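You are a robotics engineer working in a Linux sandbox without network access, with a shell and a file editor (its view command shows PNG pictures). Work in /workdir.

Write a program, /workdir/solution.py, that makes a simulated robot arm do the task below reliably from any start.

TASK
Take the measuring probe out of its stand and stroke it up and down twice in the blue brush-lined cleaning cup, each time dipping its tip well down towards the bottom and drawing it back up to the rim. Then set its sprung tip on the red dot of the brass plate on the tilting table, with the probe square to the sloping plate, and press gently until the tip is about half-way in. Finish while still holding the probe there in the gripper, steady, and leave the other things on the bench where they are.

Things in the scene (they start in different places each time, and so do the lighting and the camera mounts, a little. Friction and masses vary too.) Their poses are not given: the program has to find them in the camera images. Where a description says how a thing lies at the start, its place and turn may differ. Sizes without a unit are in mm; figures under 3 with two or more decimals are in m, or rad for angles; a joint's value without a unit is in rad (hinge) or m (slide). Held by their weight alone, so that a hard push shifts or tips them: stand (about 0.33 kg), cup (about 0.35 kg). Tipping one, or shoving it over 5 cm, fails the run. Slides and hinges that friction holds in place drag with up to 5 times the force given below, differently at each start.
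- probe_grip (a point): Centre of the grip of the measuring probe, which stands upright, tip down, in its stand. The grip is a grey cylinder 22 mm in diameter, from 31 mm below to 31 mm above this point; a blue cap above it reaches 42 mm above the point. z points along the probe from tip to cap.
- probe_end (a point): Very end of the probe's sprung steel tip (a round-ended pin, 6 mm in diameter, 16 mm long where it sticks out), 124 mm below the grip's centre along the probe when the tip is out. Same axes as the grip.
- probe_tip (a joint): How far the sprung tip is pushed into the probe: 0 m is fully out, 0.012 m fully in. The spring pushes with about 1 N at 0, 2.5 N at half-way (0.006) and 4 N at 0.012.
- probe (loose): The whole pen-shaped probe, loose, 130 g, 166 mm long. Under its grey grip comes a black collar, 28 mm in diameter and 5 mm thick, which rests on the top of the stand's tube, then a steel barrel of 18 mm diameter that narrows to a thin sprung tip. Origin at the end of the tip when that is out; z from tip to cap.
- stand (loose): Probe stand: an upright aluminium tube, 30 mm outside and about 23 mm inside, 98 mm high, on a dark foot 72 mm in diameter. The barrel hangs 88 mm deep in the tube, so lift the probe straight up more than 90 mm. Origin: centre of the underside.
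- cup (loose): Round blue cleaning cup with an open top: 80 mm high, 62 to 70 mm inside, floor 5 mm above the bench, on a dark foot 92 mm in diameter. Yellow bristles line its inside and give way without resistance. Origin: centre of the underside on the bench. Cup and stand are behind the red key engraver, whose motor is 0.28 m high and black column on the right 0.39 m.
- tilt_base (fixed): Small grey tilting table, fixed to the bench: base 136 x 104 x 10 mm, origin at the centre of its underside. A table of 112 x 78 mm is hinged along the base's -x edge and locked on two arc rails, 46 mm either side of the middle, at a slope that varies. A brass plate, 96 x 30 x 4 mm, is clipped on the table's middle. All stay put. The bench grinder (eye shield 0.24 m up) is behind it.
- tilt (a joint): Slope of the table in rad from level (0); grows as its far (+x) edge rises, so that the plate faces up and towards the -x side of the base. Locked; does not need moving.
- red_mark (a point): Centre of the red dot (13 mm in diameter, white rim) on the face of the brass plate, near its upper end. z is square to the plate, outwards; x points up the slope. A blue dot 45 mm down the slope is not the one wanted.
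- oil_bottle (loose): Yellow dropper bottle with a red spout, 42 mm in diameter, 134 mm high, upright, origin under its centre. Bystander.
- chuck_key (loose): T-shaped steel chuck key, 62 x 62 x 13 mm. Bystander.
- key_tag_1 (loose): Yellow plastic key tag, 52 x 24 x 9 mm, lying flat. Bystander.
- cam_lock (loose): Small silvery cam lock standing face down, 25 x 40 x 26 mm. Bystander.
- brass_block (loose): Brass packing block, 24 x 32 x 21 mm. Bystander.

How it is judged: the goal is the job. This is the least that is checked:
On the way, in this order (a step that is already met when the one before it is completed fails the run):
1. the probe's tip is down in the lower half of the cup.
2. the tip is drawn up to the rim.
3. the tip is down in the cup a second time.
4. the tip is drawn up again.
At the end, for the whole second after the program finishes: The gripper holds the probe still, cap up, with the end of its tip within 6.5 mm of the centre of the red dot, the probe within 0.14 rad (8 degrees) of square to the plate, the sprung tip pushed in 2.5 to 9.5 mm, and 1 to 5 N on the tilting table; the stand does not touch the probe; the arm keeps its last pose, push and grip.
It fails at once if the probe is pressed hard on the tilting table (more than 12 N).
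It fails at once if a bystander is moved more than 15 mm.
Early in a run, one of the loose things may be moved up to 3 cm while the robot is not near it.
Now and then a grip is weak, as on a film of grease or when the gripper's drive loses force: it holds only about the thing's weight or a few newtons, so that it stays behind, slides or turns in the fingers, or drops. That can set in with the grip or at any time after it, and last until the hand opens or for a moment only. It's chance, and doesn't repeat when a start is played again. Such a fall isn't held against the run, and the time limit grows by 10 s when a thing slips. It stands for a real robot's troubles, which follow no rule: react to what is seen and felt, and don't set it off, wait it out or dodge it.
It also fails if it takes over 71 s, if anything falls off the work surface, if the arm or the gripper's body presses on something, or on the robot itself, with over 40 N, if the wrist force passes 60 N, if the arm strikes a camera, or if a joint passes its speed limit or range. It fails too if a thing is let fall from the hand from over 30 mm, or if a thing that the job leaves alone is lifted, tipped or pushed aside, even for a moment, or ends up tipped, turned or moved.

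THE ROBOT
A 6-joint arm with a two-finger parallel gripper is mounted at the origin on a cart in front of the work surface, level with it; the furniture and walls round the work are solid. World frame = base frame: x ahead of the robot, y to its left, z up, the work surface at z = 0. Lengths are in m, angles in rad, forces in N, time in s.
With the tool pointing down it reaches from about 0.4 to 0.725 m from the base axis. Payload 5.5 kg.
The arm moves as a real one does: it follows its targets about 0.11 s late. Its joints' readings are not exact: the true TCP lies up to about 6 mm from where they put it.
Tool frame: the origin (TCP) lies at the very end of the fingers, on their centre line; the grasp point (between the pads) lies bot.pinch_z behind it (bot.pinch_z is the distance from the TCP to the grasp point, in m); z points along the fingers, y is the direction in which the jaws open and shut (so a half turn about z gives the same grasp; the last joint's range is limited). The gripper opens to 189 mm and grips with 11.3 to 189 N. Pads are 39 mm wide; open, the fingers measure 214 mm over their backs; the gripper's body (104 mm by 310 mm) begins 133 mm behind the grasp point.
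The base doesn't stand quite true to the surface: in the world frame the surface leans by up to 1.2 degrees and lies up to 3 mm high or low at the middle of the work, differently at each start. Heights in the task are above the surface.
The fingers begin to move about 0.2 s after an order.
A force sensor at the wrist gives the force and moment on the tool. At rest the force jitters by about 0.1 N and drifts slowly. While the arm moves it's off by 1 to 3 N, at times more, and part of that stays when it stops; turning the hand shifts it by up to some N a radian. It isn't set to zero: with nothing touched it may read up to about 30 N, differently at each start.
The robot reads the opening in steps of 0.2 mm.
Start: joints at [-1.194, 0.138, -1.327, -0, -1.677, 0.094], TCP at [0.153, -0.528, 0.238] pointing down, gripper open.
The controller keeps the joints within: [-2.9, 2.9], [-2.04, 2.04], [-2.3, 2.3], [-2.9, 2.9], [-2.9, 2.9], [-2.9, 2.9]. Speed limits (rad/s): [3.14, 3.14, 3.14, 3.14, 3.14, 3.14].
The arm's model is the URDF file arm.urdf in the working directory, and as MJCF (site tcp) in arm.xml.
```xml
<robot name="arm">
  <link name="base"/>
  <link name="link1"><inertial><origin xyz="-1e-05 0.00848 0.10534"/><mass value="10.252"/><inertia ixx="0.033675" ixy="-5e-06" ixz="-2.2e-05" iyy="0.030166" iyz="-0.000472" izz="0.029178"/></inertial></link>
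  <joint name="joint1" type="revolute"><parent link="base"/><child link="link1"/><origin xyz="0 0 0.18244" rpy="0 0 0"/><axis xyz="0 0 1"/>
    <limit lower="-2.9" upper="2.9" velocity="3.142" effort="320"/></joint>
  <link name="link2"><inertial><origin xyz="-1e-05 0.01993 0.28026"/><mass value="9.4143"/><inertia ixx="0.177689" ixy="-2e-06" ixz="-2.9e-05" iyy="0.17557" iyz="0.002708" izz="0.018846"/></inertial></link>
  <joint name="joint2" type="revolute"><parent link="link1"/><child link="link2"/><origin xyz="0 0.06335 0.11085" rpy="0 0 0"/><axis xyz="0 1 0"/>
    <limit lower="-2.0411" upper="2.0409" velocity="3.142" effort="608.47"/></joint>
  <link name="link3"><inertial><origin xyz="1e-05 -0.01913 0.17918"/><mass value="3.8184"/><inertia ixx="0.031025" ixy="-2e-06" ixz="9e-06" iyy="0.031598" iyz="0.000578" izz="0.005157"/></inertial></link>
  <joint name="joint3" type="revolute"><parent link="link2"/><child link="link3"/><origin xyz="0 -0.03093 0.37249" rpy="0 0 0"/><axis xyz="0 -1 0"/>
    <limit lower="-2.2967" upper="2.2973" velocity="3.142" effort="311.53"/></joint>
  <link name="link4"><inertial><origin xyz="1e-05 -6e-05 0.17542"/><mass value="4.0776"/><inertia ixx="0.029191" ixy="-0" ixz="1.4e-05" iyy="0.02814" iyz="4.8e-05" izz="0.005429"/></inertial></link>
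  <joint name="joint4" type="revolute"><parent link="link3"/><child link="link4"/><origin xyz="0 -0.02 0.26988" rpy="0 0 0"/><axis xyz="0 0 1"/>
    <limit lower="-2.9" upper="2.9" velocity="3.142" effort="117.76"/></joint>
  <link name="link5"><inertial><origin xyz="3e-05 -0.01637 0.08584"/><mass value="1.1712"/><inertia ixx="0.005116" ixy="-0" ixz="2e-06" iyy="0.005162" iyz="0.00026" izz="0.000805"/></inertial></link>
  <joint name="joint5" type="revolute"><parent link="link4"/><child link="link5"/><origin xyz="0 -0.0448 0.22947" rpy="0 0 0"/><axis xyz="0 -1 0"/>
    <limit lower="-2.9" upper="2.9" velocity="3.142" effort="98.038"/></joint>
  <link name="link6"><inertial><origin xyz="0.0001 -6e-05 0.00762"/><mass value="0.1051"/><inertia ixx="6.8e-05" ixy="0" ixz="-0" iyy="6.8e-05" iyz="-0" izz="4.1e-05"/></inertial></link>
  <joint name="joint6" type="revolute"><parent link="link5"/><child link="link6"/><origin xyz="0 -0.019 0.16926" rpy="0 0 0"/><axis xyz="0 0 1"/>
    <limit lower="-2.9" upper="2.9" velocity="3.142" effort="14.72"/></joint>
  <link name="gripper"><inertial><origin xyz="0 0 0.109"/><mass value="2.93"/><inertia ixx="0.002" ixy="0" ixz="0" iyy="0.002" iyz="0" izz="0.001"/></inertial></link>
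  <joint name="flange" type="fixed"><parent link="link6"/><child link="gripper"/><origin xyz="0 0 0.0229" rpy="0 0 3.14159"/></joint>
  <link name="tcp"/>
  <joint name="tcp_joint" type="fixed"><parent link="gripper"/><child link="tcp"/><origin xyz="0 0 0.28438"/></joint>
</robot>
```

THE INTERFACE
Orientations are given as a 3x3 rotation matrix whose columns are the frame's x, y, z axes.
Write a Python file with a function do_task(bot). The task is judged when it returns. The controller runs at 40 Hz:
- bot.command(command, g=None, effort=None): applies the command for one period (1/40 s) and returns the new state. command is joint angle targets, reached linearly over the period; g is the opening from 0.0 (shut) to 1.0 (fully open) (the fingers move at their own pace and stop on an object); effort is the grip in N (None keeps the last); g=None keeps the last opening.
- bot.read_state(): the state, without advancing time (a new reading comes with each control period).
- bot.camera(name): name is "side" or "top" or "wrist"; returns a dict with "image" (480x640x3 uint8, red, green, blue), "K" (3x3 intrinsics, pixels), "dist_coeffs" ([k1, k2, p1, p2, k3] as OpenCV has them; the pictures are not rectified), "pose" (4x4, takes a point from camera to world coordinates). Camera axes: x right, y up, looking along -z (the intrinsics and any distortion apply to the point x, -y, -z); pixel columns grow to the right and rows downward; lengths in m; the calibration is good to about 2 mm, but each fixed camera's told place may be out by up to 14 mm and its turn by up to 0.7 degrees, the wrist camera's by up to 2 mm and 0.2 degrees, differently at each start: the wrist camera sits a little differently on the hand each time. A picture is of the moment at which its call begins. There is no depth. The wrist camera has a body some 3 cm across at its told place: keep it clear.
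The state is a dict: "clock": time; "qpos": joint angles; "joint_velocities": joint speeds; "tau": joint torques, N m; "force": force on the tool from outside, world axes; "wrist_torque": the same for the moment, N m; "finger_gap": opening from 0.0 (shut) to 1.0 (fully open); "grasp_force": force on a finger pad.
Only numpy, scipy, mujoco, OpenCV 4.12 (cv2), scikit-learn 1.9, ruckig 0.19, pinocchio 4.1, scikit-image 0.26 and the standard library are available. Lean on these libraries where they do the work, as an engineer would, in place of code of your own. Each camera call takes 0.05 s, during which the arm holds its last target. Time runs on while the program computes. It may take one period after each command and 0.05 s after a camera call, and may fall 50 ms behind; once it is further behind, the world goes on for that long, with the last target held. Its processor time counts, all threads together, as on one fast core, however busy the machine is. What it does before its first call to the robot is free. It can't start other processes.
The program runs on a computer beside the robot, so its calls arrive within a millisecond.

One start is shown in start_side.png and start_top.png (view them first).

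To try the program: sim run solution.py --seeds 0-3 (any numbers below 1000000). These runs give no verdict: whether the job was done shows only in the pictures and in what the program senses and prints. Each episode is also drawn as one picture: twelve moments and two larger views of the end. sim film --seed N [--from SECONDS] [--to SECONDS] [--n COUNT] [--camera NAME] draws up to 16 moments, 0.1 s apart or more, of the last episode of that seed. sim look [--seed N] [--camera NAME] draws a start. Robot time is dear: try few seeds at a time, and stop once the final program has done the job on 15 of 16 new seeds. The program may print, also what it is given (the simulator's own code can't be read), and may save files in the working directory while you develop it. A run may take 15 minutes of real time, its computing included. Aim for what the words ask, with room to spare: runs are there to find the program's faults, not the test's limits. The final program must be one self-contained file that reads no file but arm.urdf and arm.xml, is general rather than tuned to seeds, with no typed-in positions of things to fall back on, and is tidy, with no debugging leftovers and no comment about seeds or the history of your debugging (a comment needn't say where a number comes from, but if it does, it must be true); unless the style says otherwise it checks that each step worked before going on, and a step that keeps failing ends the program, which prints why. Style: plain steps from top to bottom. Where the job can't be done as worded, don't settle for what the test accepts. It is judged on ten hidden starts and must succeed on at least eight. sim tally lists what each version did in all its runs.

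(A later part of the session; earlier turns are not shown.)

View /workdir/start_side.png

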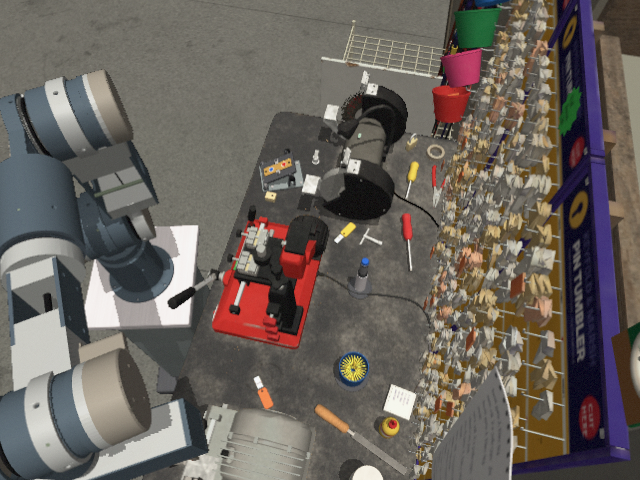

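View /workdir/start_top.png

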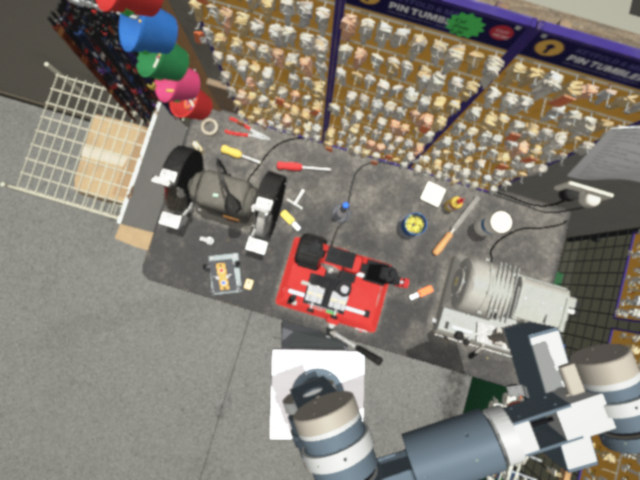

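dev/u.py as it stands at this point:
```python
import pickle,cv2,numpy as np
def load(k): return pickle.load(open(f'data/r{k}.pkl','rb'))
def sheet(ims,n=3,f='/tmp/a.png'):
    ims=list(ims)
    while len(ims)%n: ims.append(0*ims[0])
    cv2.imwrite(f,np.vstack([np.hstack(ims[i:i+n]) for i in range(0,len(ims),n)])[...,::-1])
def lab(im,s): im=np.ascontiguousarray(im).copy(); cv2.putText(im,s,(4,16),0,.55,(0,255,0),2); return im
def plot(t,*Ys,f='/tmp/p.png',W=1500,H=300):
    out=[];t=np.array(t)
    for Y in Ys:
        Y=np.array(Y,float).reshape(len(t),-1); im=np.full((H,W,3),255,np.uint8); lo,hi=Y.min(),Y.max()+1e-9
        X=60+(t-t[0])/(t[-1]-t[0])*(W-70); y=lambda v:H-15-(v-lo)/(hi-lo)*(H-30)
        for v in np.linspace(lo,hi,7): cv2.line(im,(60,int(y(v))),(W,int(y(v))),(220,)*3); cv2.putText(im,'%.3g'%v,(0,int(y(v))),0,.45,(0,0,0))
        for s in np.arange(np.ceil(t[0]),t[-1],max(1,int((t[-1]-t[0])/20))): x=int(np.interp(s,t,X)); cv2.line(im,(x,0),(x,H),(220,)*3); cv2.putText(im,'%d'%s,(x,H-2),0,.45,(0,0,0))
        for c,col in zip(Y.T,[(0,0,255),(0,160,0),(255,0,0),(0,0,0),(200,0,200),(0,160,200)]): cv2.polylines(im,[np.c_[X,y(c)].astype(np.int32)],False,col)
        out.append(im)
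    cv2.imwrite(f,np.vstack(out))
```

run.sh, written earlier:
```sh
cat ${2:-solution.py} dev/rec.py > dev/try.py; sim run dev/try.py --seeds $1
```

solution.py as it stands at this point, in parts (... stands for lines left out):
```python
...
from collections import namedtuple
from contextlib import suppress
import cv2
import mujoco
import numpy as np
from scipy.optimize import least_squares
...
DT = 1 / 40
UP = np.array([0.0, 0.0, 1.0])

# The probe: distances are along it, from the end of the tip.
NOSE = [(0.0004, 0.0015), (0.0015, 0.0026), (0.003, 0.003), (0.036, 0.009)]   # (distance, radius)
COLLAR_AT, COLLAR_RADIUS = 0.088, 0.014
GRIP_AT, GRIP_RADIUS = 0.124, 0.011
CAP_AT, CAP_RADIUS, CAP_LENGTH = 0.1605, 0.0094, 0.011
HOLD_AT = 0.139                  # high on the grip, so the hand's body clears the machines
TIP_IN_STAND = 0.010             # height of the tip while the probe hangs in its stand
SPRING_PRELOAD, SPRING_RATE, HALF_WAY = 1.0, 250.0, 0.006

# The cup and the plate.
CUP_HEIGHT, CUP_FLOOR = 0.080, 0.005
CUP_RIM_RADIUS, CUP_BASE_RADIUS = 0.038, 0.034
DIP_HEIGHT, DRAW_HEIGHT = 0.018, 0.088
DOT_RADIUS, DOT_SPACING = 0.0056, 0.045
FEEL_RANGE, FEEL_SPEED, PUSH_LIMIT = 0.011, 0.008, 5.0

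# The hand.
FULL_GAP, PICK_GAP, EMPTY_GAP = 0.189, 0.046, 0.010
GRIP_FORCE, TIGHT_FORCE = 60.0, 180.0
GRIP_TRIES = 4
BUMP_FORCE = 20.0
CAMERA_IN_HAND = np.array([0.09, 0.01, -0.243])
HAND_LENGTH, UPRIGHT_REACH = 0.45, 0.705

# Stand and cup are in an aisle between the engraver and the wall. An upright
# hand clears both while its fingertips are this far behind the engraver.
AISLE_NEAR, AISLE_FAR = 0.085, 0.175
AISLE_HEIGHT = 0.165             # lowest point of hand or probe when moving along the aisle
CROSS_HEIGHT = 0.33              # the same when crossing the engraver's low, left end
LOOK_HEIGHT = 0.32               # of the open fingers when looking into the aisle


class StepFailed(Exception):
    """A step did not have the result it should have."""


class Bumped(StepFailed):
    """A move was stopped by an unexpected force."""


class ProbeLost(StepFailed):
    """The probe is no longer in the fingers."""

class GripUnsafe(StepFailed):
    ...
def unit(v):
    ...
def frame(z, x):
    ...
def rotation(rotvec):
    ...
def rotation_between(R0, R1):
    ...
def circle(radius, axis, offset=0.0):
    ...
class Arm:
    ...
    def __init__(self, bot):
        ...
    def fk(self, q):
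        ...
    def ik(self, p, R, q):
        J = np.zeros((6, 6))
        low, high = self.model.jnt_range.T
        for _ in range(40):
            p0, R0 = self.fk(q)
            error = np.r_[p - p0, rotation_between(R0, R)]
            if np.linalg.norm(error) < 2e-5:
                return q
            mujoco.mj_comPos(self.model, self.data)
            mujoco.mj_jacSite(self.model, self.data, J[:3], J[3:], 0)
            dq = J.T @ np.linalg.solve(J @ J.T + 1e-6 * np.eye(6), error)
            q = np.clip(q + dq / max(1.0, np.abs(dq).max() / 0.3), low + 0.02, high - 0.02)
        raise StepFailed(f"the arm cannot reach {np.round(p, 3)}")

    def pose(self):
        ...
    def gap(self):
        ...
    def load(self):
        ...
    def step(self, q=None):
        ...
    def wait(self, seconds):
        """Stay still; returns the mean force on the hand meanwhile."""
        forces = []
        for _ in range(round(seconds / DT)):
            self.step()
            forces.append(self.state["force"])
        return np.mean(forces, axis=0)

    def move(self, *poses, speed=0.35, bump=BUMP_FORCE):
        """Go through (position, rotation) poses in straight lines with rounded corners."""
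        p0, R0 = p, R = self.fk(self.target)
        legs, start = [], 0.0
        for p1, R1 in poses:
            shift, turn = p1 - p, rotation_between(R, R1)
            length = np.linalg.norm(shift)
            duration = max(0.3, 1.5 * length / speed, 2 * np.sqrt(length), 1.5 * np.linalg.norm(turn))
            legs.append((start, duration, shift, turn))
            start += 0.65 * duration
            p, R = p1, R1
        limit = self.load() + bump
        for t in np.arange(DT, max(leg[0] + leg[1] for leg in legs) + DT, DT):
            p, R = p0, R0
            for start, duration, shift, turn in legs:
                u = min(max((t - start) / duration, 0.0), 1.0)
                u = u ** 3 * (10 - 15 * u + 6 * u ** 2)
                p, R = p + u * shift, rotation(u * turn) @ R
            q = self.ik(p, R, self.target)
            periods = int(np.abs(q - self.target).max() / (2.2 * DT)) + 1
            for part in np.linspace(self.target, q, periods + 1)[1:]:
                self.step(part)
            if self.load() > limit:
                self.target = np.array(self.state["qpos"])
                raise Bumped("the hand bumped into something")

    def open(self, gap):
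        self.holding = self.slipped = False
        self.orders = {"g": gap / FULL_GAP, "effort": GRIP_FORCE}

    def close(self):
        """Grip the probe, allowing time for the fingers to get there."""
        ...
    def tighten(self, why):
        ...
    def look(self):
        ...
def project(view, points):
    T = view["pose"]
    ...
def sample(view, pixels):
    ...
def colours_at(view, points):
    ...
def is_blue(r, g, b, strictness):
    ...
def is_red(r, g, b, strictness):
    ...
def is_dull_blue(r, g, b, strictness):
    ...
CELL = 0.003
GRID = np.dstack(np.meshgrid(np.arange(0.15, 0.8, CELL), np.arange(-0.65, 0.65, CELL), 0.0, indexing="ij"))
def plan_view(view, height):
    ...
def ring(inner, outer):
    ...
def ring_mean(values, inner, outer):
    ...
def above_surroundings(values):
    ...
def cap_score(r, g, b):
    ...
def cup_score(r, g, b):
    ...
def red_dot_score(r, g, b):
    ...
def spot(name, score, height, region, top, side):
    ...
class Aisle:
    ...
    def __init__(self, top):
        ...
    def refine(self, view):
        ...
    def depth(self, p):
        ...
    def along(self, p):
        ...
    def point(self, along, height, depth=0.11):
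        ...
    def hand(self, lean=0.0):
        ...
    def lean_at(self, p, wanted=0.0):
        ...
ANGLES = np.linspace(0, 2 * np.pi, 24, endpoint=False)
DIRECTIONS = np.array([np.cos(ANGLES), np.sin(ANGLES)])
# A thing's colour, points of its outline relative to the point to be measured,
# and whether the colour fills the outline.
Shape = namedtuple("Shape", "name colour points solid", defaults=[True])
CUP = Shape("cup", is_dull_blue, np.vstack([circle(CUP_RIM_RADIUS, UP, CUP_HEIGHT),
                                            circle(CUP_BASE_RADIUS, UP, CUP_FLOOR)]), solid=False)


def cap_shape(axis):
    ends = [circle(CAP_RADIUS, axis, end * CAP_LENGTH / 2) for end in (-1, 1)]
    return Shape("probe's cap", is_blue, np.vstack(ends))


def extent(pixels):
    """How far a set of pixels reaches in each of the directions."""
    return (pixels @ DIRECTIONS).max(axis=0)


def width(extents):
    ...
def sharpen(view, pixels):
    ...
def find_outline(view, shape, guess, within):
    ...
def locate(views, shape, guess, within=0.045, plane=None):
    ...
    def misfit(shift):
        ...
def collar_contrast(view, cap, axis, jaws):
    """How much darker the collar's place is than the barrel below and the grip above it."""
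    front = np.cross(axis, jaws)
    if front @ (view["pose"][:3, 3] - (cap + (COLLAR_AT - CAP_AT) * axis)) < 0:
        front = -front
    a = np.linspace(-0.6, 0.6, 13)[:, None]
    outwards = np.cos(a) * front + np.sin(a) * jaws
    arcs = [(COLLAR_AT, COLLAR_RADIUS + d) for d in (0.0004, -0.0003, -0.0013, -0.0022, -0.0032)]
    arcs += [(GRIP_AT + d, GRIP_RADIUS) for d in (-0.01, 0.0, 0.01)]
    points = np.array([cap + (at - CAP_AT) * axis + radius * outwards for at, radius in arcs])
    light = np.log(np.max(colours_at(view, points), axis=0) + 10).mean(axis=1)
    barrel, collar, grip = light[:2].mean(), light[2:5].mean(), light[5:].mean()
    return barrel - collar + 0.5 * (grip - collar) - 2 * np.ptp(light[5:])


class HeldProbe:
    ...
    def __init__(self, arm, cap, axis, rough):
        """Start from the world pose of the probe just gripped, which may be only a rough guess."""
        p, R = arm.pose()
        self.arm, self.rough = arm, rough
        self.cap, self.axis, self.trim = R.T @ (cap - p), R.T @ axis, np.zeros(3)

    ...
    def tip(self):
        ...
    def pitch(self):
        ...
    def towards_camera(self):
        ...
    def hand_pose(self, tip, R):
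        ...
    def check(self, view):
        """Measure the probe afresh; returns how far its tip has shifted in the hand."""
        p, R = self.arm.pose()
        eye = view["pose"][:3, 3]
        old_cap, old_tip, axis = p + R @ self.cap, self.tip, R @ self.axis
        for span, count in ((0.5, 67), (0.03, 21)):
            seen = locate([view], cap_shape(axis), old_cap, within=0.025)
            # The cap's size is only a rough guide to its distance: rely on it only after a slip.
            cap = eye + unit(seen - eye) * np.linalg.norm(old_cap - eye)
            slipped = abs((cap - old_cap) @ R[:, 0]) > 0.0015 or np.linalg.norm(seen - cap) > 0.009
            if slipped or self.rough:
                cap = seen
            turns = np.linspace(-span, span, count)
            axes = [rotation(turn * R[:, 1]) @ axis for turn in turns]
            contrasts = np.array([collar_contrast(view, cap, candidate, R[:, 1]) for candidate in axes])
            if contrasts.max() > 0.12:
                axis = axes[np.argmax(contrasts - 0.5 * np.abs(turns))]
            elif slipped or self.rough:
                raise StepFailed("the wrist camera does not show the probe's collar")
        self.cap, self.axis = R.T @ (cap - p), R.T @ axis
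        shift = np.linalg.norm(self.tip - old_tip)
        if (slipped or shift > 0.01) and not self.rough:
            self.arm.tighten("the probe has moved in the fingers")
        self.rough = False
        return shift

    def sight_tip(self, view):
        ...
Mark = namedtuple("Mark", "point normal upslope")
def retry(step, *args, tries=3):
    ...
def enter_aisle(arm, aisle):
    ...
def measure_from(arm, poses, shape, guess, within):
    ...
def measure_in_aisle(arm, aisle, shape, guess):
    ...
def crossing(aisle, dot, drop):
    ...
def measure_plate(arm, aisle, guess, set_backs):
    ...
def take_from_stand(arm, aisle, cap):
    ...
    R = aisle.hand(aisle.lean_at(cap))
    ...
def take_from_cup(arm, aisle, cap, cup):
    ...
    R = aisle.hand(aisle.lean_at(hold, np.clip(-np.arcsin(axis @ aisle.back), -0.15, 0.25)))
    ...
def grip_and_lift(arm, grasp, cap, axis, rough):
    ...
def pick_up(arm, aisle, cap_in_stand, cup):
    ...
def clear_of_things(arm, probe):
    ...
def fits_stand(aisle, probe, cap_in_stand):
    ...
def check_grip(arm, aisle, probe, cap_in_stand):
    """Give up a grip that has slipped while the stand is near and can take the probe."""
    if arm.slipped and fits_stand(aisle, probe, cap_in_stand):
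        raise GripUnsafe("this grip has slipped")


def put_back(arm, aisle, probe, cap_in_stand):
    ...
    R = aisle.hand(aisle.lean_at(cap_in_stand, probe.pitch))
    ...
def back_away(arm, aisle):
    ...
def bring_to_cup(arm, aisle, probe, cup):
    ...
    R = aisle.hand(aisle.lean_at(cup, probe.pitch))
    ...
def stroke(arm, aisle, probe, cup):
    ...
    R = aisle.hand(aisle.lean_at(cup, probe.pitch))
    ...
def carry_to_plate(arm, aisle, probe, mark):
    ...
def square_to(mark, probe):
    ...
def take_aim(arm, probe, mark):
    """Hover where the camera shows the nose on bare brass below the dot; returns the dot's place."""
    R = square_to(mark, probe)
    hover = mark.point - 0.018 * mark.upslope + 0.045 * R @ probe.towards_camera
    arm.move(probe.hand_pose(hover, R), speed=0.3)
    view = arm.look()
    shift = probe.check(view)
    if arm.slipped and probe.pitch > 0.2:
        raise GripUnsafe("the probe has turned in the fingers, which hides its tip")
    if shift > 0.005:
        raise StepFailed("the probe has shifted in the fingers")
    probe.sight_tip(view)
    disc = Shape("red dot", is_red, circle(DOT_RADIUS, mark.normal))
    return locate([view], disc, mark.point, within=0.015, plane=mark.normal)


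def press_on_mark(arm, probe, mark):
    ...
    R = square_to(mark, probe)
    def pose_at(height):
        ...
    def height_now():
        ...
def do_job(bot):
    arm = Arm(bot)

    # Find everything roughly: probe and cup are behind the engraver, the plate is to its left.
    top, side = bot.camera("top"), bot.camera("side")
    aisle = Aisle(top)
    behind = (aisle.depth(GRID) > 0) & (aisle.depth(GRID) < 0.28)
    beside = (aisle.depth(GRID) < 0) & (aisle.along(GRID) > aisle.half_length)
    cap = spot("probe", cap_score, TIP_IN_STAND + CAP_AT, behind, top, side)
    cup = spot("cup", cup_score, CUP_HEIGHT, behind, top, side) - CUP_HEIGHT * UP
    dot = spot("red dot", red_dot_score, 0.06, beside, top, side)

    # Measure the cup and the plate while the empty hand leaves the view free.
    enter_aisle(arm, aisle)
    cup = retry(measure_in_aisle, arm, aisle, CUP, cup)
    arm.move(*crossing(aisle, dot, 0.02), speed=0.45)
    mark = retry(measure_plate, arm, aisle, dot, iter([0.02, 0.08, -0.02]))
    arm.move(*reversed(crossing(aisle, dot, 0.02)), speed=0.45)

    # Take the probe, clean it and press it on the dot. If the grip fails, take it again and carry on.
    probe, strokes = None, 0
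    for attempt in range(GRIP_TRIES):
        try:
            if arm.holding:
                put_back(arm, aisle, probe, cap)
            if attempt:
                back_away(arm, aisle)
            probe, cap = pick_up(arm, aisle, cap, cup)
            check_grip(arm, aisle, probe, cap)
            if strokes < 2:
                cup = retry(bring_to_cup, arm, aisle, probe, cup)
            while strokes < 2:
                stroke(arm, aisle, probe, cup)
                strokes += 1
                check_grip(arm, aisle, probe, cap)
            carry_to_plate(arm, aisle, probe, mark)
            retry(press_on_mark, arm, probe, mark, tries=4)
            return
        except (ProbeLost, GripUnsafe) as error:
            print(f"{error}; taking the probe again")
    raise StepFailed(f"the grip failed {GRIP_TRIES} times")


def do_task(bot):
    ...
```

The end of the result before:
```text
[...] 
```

```bash
cd /workdir; python - <<'E'
s=open('solution.py').read()
def rep(a,b):
    global s
    assert s.count(a)==1,(s.count(a),a)
    s=s.replace(a,b)
def cut(a,b,new):
    global s
    i=s.index(a); j=s.index(b,i); s=s[:i]+new+s[j:]
rep("CAP_AT, CAP_RADIUS, CAP_LENGTH = 0.1605, 0.0094, 0.011","CAP_AT = 0.1605                  # the middle of the cap\nCAP = [(0.155, 0.0102), (0.166, 0.0083)]")
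cut('def cap_shape','def extent','''def cap_shape(axis):
    return Shape("probe's cap", is_blue, np.vstack([circle(radius, axis, at - CAP_AT) for at, radius in CAP]))


''')
rep("(0.0004, -0.0003, -0.0013, -0.0022, -0.0032)","(0.0009, 0.0002, -0.0008, -0.0017, -0.0027)")
rep("        self.arm, self.rough = arm, rough\n","        self.arm, self.rough = arm, rough\n        self.size_bias = None        # how far out the distance is that the cap's size suggests\n")
cut("            seen = locate([view], cap_shape(axis), old_cap","            turns = ",'''            sight = locate([view], cap_shape(axis), old_cap, within=0.025) - eye
            # The cap's size is only a rough guide to its distance: rely on it only after a slip.
            cap = eye + unit(sight) * np.linalg.norm(old_cap - eye)
            farther = np.linalg.norm(sight) - np.linalg.norm(old_cap - eye) - (self.size_bias or 0.0)
            slipped = (abs((cap - old_cap) @ R[:, 0]) > 0.0015
                       or self.size_bias is not None and abs(farther) > 0.01)
            if slipped or self.rough:
                cap = cap + farther * unit(sight)
''')
rep("        self.rough = False\n","        if self.size_bias is None:\n            self.size_bias = np.linalg.norm(sight) - np.linalg.norm(cap - eye)\n        self.rough = False\n")
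rep('''    """Give up a grip that has slipped while the stand is near and can take the probe."""
    if arm.slipped and fits_stand(aisle, probe, cap_in_stand):''','''    """Give up a grip that has slipped, if the stand can take the probe and there is time."""
    if arm.slipped and fits_stand(aisle, probe, cap_in_stand) and arm.state["clock"] < REGRIP_UNTIL:''')
rep("GRIP_TRIES = 4\n","GRIP_TRIES = 4\nREGRIP_UNTIL = 40.0              # after this, a fresh grip would leave too little time for the job\n")
open('solution.py','w').write(s)
E
cat >> dev/trace.py <<'E'
_sight=HeldProbe.sight_tip
def _s(self,view): _sight(self,view); print('  trim',np.round(self.trim*1e3,1))
HeldProbe.sight_tip=_s
E
cat solution.py dev/trace.py dev/inj2.py > dev/s_inj.py; sh dev/run.sh 7-8 dev/s_inj.py
```

```text
seed 7: ran (29.02 s, 0.05 s of it while the program computed)
  peaks (forces smoothed over 0.04 s; joint_speed as a share of its limit): {'wrist_N': 7.84, 'joint_speed': 0.56}
  printed:
      stand [ 0.5903 -0.284   0.164 ] 0.15360651874012754
      t=17.5 tip=[-36.5   0.7 122.8] pitch=15.3 shift=1.2
      t=18.8 tip=[-38.8   0.5 122.1] pitch=16.2 shift=2.4
      t=21.7 tip=[-38.4   0.6 122.2] pitch=16.0 shift=0.4
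      t=24.0 tip=[-38.5   0.6 122.2] pitch=16.0 shift=0.0
    injected: squeezing harder
    press_on_mark: the arm cannot reach [0.357 0.295 0.239]; trying again
    press_on_mark: the arm cannot reach [0.357 0.295 0.239]; trying again
    press_on_mark: the arm cannot reach [0.357 0.295 0.239]; trying again
    Stopped: the arm cannot reach [0.357 0.295 0.238].
    end clock 27.625
    grip 15.32:24/20.7 15.35:60/20.1 26.57:179/19.3
    rec 42725
seed 8: ran (49.0 s)
  peaks (forces smoothed over 0.04 s; joint_speed as a share of its limit): {'wrist_N': 6.6, 'joint_speed': 0.5}
  printed:
      stand [ 0.6738 -0.037   0.1678] 0.1701656385719516
      t=17.4 tip=[-51.5   0.8 117.7] pitch=21.8 shift=0.8
    the grip feels weak: squeezing harder
      t=18.6 tip=[-18.7   0.8 126.8] pitch=9.3 shift=34.0
      t=21.6 tip=[-43.6   0.4 120.6] pitch=18.5 shift=25.6
    this grip has slipped; taking the probe again
      t=23.8 tip=[-43.6   0.5 120.6] pitch=18.5 shift=0.1
      stand [ 0.6723 -0.0379  0.1701] 0.16892710740543238
      t=35.6 tip=[ -3.5   0.5 128. ] pitch=1.4 shift=3.4
      t=36.9 tip=[ -3.1   0.5 128. ] pitch=1.2 shift=0.5
      t=39.8 tip=[ -3.5   0.5 128. ] pitch=1.4 shift=0.5
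    injected: squeezing harder
      t=44.0 tip=[ -2.7   0.4 127.9] pitch=1.1 shift=0.9
      trim [-0.2  0.2 -0. ]
      t=44.9 tip=[ -3.3   0.6 127.9] pitch=1.2 shift=0.5
      t=47.5 tip=[ -2.9   0.6 127.9] pitch=1.1 shift=0.4
    the tip is 6.1 mm in, pushing with 2.4 N
    Done: the probe is cleaned and held on the red dot.
    end clock 47.6
    grip 15.20:13/20.7 15.22:60/20.1 17.62:42/20.3 17.65:33/20.4 17.73:30/20.4 27.35:0/22.5 33.45:12/20.7 33.48:60/20.1 42.50:180/19.3
    rec 43103
seed 7 drawn, picture: /workdir/pics/film_35_7.png
seed 8 drawn, picture: /workdir/pics/film_35_8.png
2 run
```

```bash
cd /workdir; cat > dev/t12.py <<'E'
import sys; sys.path[:0]=['.','dev']
from solution import *
class B:
    def read_state(s): return dict(qpos=np.array([.6,.0,-1.7,0,-1.2,.5]),force=np.zeros(3))
a=Arm(B()); rng=np.random.default_rng(0)
for pit in (-20,0,4,8,12,16):
    res=[]
    for i in range(150):
        d=np.r_[rng.uniform(.39,.48),rng.uniform(.26,.4),.06]; y=rng.uniform(-.35,.35); t=rng.uniform(.2,.45)
        up=np.array([np.cos(y)*np.cos(t),np.sin(y)*np.cos(t),np.sin(t)]); n=unit(UP-up[2]*up)
        ax=np.array([np.sin(np.radians(pit)),0,-np.cos(np.radians(pit))]); tip=np.array([0,0,-.0115])-.139*ax
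        r=[]
        for psi in (0,-.25,-.5,-.75):
            R=frame(n,rotation(psi*n)@up)@frame(ax,np.array([1.,0,0])).T; ok=1
            for P in (d-.018*up+.045*R@unit(CAMERA_IN_HAND-tip),d-.015*n):
                try: a.ik(P-R@tip,R,a.target)
                except StepFailed: ok=0
            r.append(ok)
        res.append(r)
    print(pit,np.maximum.accumulate(res,1).mean(0))
E
python dev/t12.py
```

```text
-20 [1. 1. 1. 1.]
0 [1. 1. 1. 1.]
4 [0.99333333 1.         1.         1.        ]
8 [0.96666667 0.98666667 0.98666667 1.        ]
12 [0.86       0.88666667 0.93333333 0.98666667]
16 [0.70666667 0.84       0.92       0.96      ]
```

```bash
cd /workdir; python - <<'E'
s=open('solution.py').read()
def rep(a,b):
    global s
    assert s.count(a)==1,(s.count(a),a)
    s=s.replace(a,b)
def cut(a,b,new):
    global s
    i=s.index(a); j=s.index(b,i); s=s[:i]+new+s[j:]
cut("    def move(self","    def open(self",'''    def plan(self, poses, speed):
        """Joint targets through (position, rotation) poses, in straight lines with rounded corners."""
        p0, R0 = p, R = self.fk(self.target)
        legs, start = [], 0.0
        for p1, R1 in poses:
            shift, turn = p1 - p, rotation_between(R, R1)
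            length = np.linalg.norm(shift)
            duration = max(0.3, 1.5 * length / speed, 2 * np.sqrt(length), 1.5 * np.linalg.norm(turn))
            legs.append((start, duration, shift, turn))
            start += 0.65 * duration
            p, R = p1, R1
        path = [self.target]
        for t in np.arange(DT, max(leg[0] + leg[1] for leg in legs) + DT, DT):
            p, R = p0, R0
            for start, duration, shift, turn in legs:
                u = min(max((t - start) / duration, 0.0), 1.0)
                u = u ** 3 * (10 - 15 * u + 6 * u ** 2)
                p, R = p + u * shift, rotation(u * turn) @ R
            q = self.ik(p, R, path[-1])
            periods = int(np.abs(q - path[-1]).max() / (JOINT_SPEED * DT)) + 1
            path.extend(np.linspace(path[-1], q, periods + 1)[1:])
        return path[1:]

    def move(self, *poses, speed=0.35, bump=BUMP_FORCE):
        """Go through the poses, stopping if the force on the hand grows by more than 'bump'."""
        limit = self.load() + bump
        for q in self.plan(poses, speed):
            self.step(q)
            if self.load() > limit:
                self.target = np.array(self.state["qpos"])
                raise Bumped("the hand bumped into something")

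''')
rep("BUMP_FORCE = 20.0\n","BUMP_FORCE = 20.0\nJOINT_SPEED = 2.2\n")
rep('''            check_grip(arm, aisle, probe, cap)
            if strokes < 2:
                cup = retry(bring_to_cup, arm, aisle, probe, cup)
''','''            check_grip(arm, aisle, probe, cap)
            if strokes < 2:
                cup = retry(bring_to_cup, arm, aisle, probe, cup)
                check_grip(arm, aisle, probe, cap)
''')
rep('''    arm.move(probe.hand_pose(hover, R), speed=0.3)
''','''    try:
        arm.move(probe.hand_pose(hover, R), speed=0.3)
    except OutOfReach:
        raise GripUnsafe("as the probe now sits, the arm cannot hold it square to the plate") from None
''')
rep('raise StepFailed(f"the arm cannot reach','raise OutOfReach(f"the arm cannot reach')
rep('class Bumped','''class OutOfReach(StepFailed):
    """A pose is beyond the arm's reach or its joints' ranges."""


class Bumped''')
open('solution.py','w').write(s)
E
cat solution.py dev/trace.py dev/inj2.py > dev/s_inj.py; sh dev/run.sh 7 dev/s_inj.py
```

```text
seed 7: ran (51.98 s, 0.05 s of it while the program computed)
  peaks (forces smoothed over 0.04 s; joint_speed as a share of its limit): {'wrist_N': 7.19, 'joint_speed': 0.49}
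  printed:
      stand [ 0.5903 -0.284   0.164 ] 0.15360651874012754
      t=17.5 tip=[-36.5   0.7 122.8] pitch=15.3 shift=1.2
      t=18.8 tip=[-38.8   0.5 122.1] pitch=16.2 shift=2.4
      t=21.7 tip=[-38.4   0.6 122.2] pitch=16.0 shift=0.4
      t=24.0 tip=[-38.5   0.6 122.2] pitch=16.0 shift=0.0
    injected: squeezing harder
    as the probe now sits, the arm cannot hold it square to the plate; taking the probe again
      t=30.4 tip=[-38.8   0.5 122.1] pitch=16.2 shift=0.3
      stand [ 0.5898 -0.2873  0.1645] 0.15396806165289967
      t=42.2 tip=[ -1.    0.6 127.6] pitch=0.4 shift=1.3
      t=46.5 tip=[ -1.    0.8 127.6] pitch=0.4 shift=0.2
      trim [-0.2 -3.  -0. ]
      t=47.3 tip=[ -1.2  -2.2 127.6] pitch=0.4 shift=0.1
      t=50.5 tip=[ -1.2  -2.3 127.6] pitch=0.4 shift=0.0
    the tip is 6.1 mm in, pushing with 2.6 N
    Done: the probe is cleaned and held on the red dot.
    end clock 50.575
    grip 15.32:24/20.7 15.35:60/20.1 26.57:179/19.3 33.77:60/20.1 33.98:0/22.4 40.08:23/20.7 40.10:60/20.1
    rec 42725
seed 7 drawn, picture: /workdir/pics/film_36_7.png
1 run
```

```bash
cd /workdir; cat solution.py dev/trace.py dev/inj.py > dev/s_inj.py; sh dev/run.sh 12 dev/s_inj.py; sim run solution.py --seeds 200-207
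```

```text
seed 12: ran (50.95 s, 0.05 s of it while the program computed)
  peaks (forces smoothed over 0.04 s; joint_speed as a share of its limit): {'wrist_N': 6.66, 'joint_speed': 0.49}
  printed:
      t=17.6 tip=[  0.2   0.6 127.6] pitch=0.0 shift=0.3
      t=18.8 tip=[ -0.1   0.5 127.7] pitch=0.2 shift=0.3
      t=21.7 tip=[ -0.2   0.6 127.6] pitch=0.2 shift=0.1
    floor at 0.005209930450263481
    the grip feels weak: squeezing harder
    injected; taking the probe again
    measure_in_aisle: the wrist camera does not show the probe's cap; trying again
    the wrist camera does not show the probe's cap; looking in the cup
      t=37.8 tip=[ -2.3   0.1 128.1] pitch=2.4 shift=2.4
      t=38.4 tip=[ -1.4   0.1 128.1] pitch=2.1 shift=0.9
      t=41.4 tip=[ -4.2   0.1 128. ] pitch=3.1 shift=2.8
      t=45.8 tip=[ -5.6   0.1 128. ] pitch=3.6 shift=1.4
      trim [3.8 5.8 1. ]
      t=46.7 tip=[  0.2   5.8 129.1] pitch=3.0 shift=2.0
      t=49.5 tip=[ -0.2   5.8 129.1] pitch=3.1 shift=0.5
    the tip is 6.0 mm in, pushing with 2.6 N
    Done: the probe is cleaned and held on the red dot.
    end clock 49.55
    grip 15.43:14/20.7 15.45:60/20.1 26.05:0/22.2 35.55:59/20.4
    rec 40327
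seed 12 drawn, picture: /workdir/pics/film_37_12.png
1 run
seed 200: ran (40.74 s, 0.07 s of it while the program computed)
  peaks (forces smoothed over 0.04 s; joint_speed as a share of its limit): {'wrist_N': 7.57, 'joint_speed': 0.4}
  printed:
    the grip feels weak: squeezing harder
    the probe slipped out of the fingers; taking the probe again
    the tip is 6.0 mm in, pushing with 2.7 N
    Done: the probe is cleaned and held on the red dot.
seed 201: ran (33.41 s, 0.06 s of it while the program computed)
  peaks (forces smoothed over 0.04 s; joint_speed as a share of its limit): {'wrist_N': 5.87, 'joint_speed': 0.41}
  printed:
    the tip is 6.0 mm in, pushing with 2.5 N
    Done: the probe is cleaned and held on the red dot.
seed 202: ran (34.03 s, 0.05 s of it while the program computed)
  peaks (forces smoothed over 0.04 s; joint_speed as a share of its limit): {'wrist_N': 6.6, 'joint_speed': 0.39}
  printed:
    the tip is 6.1 mm in, pushing with 2.5 N
    Done: the probe is cleaned and held on the red dot.
seed 203: ran (33.37 s, 0.07 s of it while the program computed)
  peaks (forces smoothed over 0.04 s; joint_speed as a share of its limit): {'wrist_N': 5.06, 'joint_speed': 0.44}
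  printed:
    the tip is 6.0 mm in, pushing with 2.6 N
    Done: the probe is cleaned and held on the red dot.
seed 204: ran (33.16 s, 0.06 s of it while the program computed)
  peaks (forces smoothed over 0.04 s; joint_speed as a share of its limit): {'wrist_N': 6.67, 'joint_speed': 0.59}
  printed:
    the tip is 6.0 mm in, pushing with 2.8 N
    Done: the probe is cleaned and held on the red dot.
seed 205: ran (33.67 s, 0.05 s of it while the program computed)
  peaks (forces smoothed over 0.04 s; joint_speed as a share of its limit): {'wrist_N': 5.33, 'joint_speed': 0.44}
  printed:
    the tip is 6.0 mm in, pushing with 2.5 N
    Done: the probe is cleaned and held on the red dot.
seed 206: ran (33.13 s, 0.06 s of it while the program computed)
  peaks (forces smoothed over 0.04 s; joint_speed as a share of its limit): {'wrist_N': 7.43, 'joint_speed': 0.55}
  printed:
    the tip is 6.0 mm in, pushing with 2.6 N
    Done: the probe is cleaned and held on the red dot.
seed 207: ran (33.82 s, 0.05 s of it while the program computed)
  peaks (forces smoothed over 0.04 s; joint_speed as a share of its limit): {'wrist_N': 5.44, 'joint_speed': 0.41}
  printed:
    the tip is 6.0 mm in, pushing with 2.4 N
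    Done: the probe is cleaned and held on the red dot.
seed 200 drawn, picture: /workdir/pics/film_45_200.png
seed 201 drawn, picture: /workdir/pics/film_45_201.png
seed 202 drawn, picture: /workdir/pics/film_45_202.png
seed 203 drawn, picture: /workdir/pics/film_45_203.png
seed 204 drawn, picture: /workdir/pics/film_45_204.png
seed 205 drawn, picture: /workdir/pics/film_45_205.png
seed 206 drawn, picture: /workdir/pics/film_45_206.png
seed 207 drawn, picture: /workdir/pics/film_45_207.png
8 run
```

```bash
cd /workdir; cat > dev/ends.py <<'E'
import sys,cv2,numpy as np; sys.path.insert(0,'dev')
from u import *
sheet([lab(cv2.resize(cv2.imread(f)[675+165:675+265,235:325,::-1],None,fx=4,fy=4,interpolation=cv2.INTER_CUBIC),f[10:-4]) for f in sys.argv[1:]],5)
E
python dev/ends.py pics/film_45_20?.png pics/film_37_12.png pics/film_36_7.png; python -c "
import sys; sys.path.insert(0,'dev')
from u import *
log,P=load(40327); W=[p for p in P if p[0]=='wrist']
sheet([lab(cv2.resize(W[i][2]['image'][160:360,210:390],None,fx=2.5,fy=2.5),'%.1f'%W[i][1]['clock']) for i in range(-9,-1)],4,'/tmp/b.png')"
```

View /tmp/a.png

View /tmp/b.png

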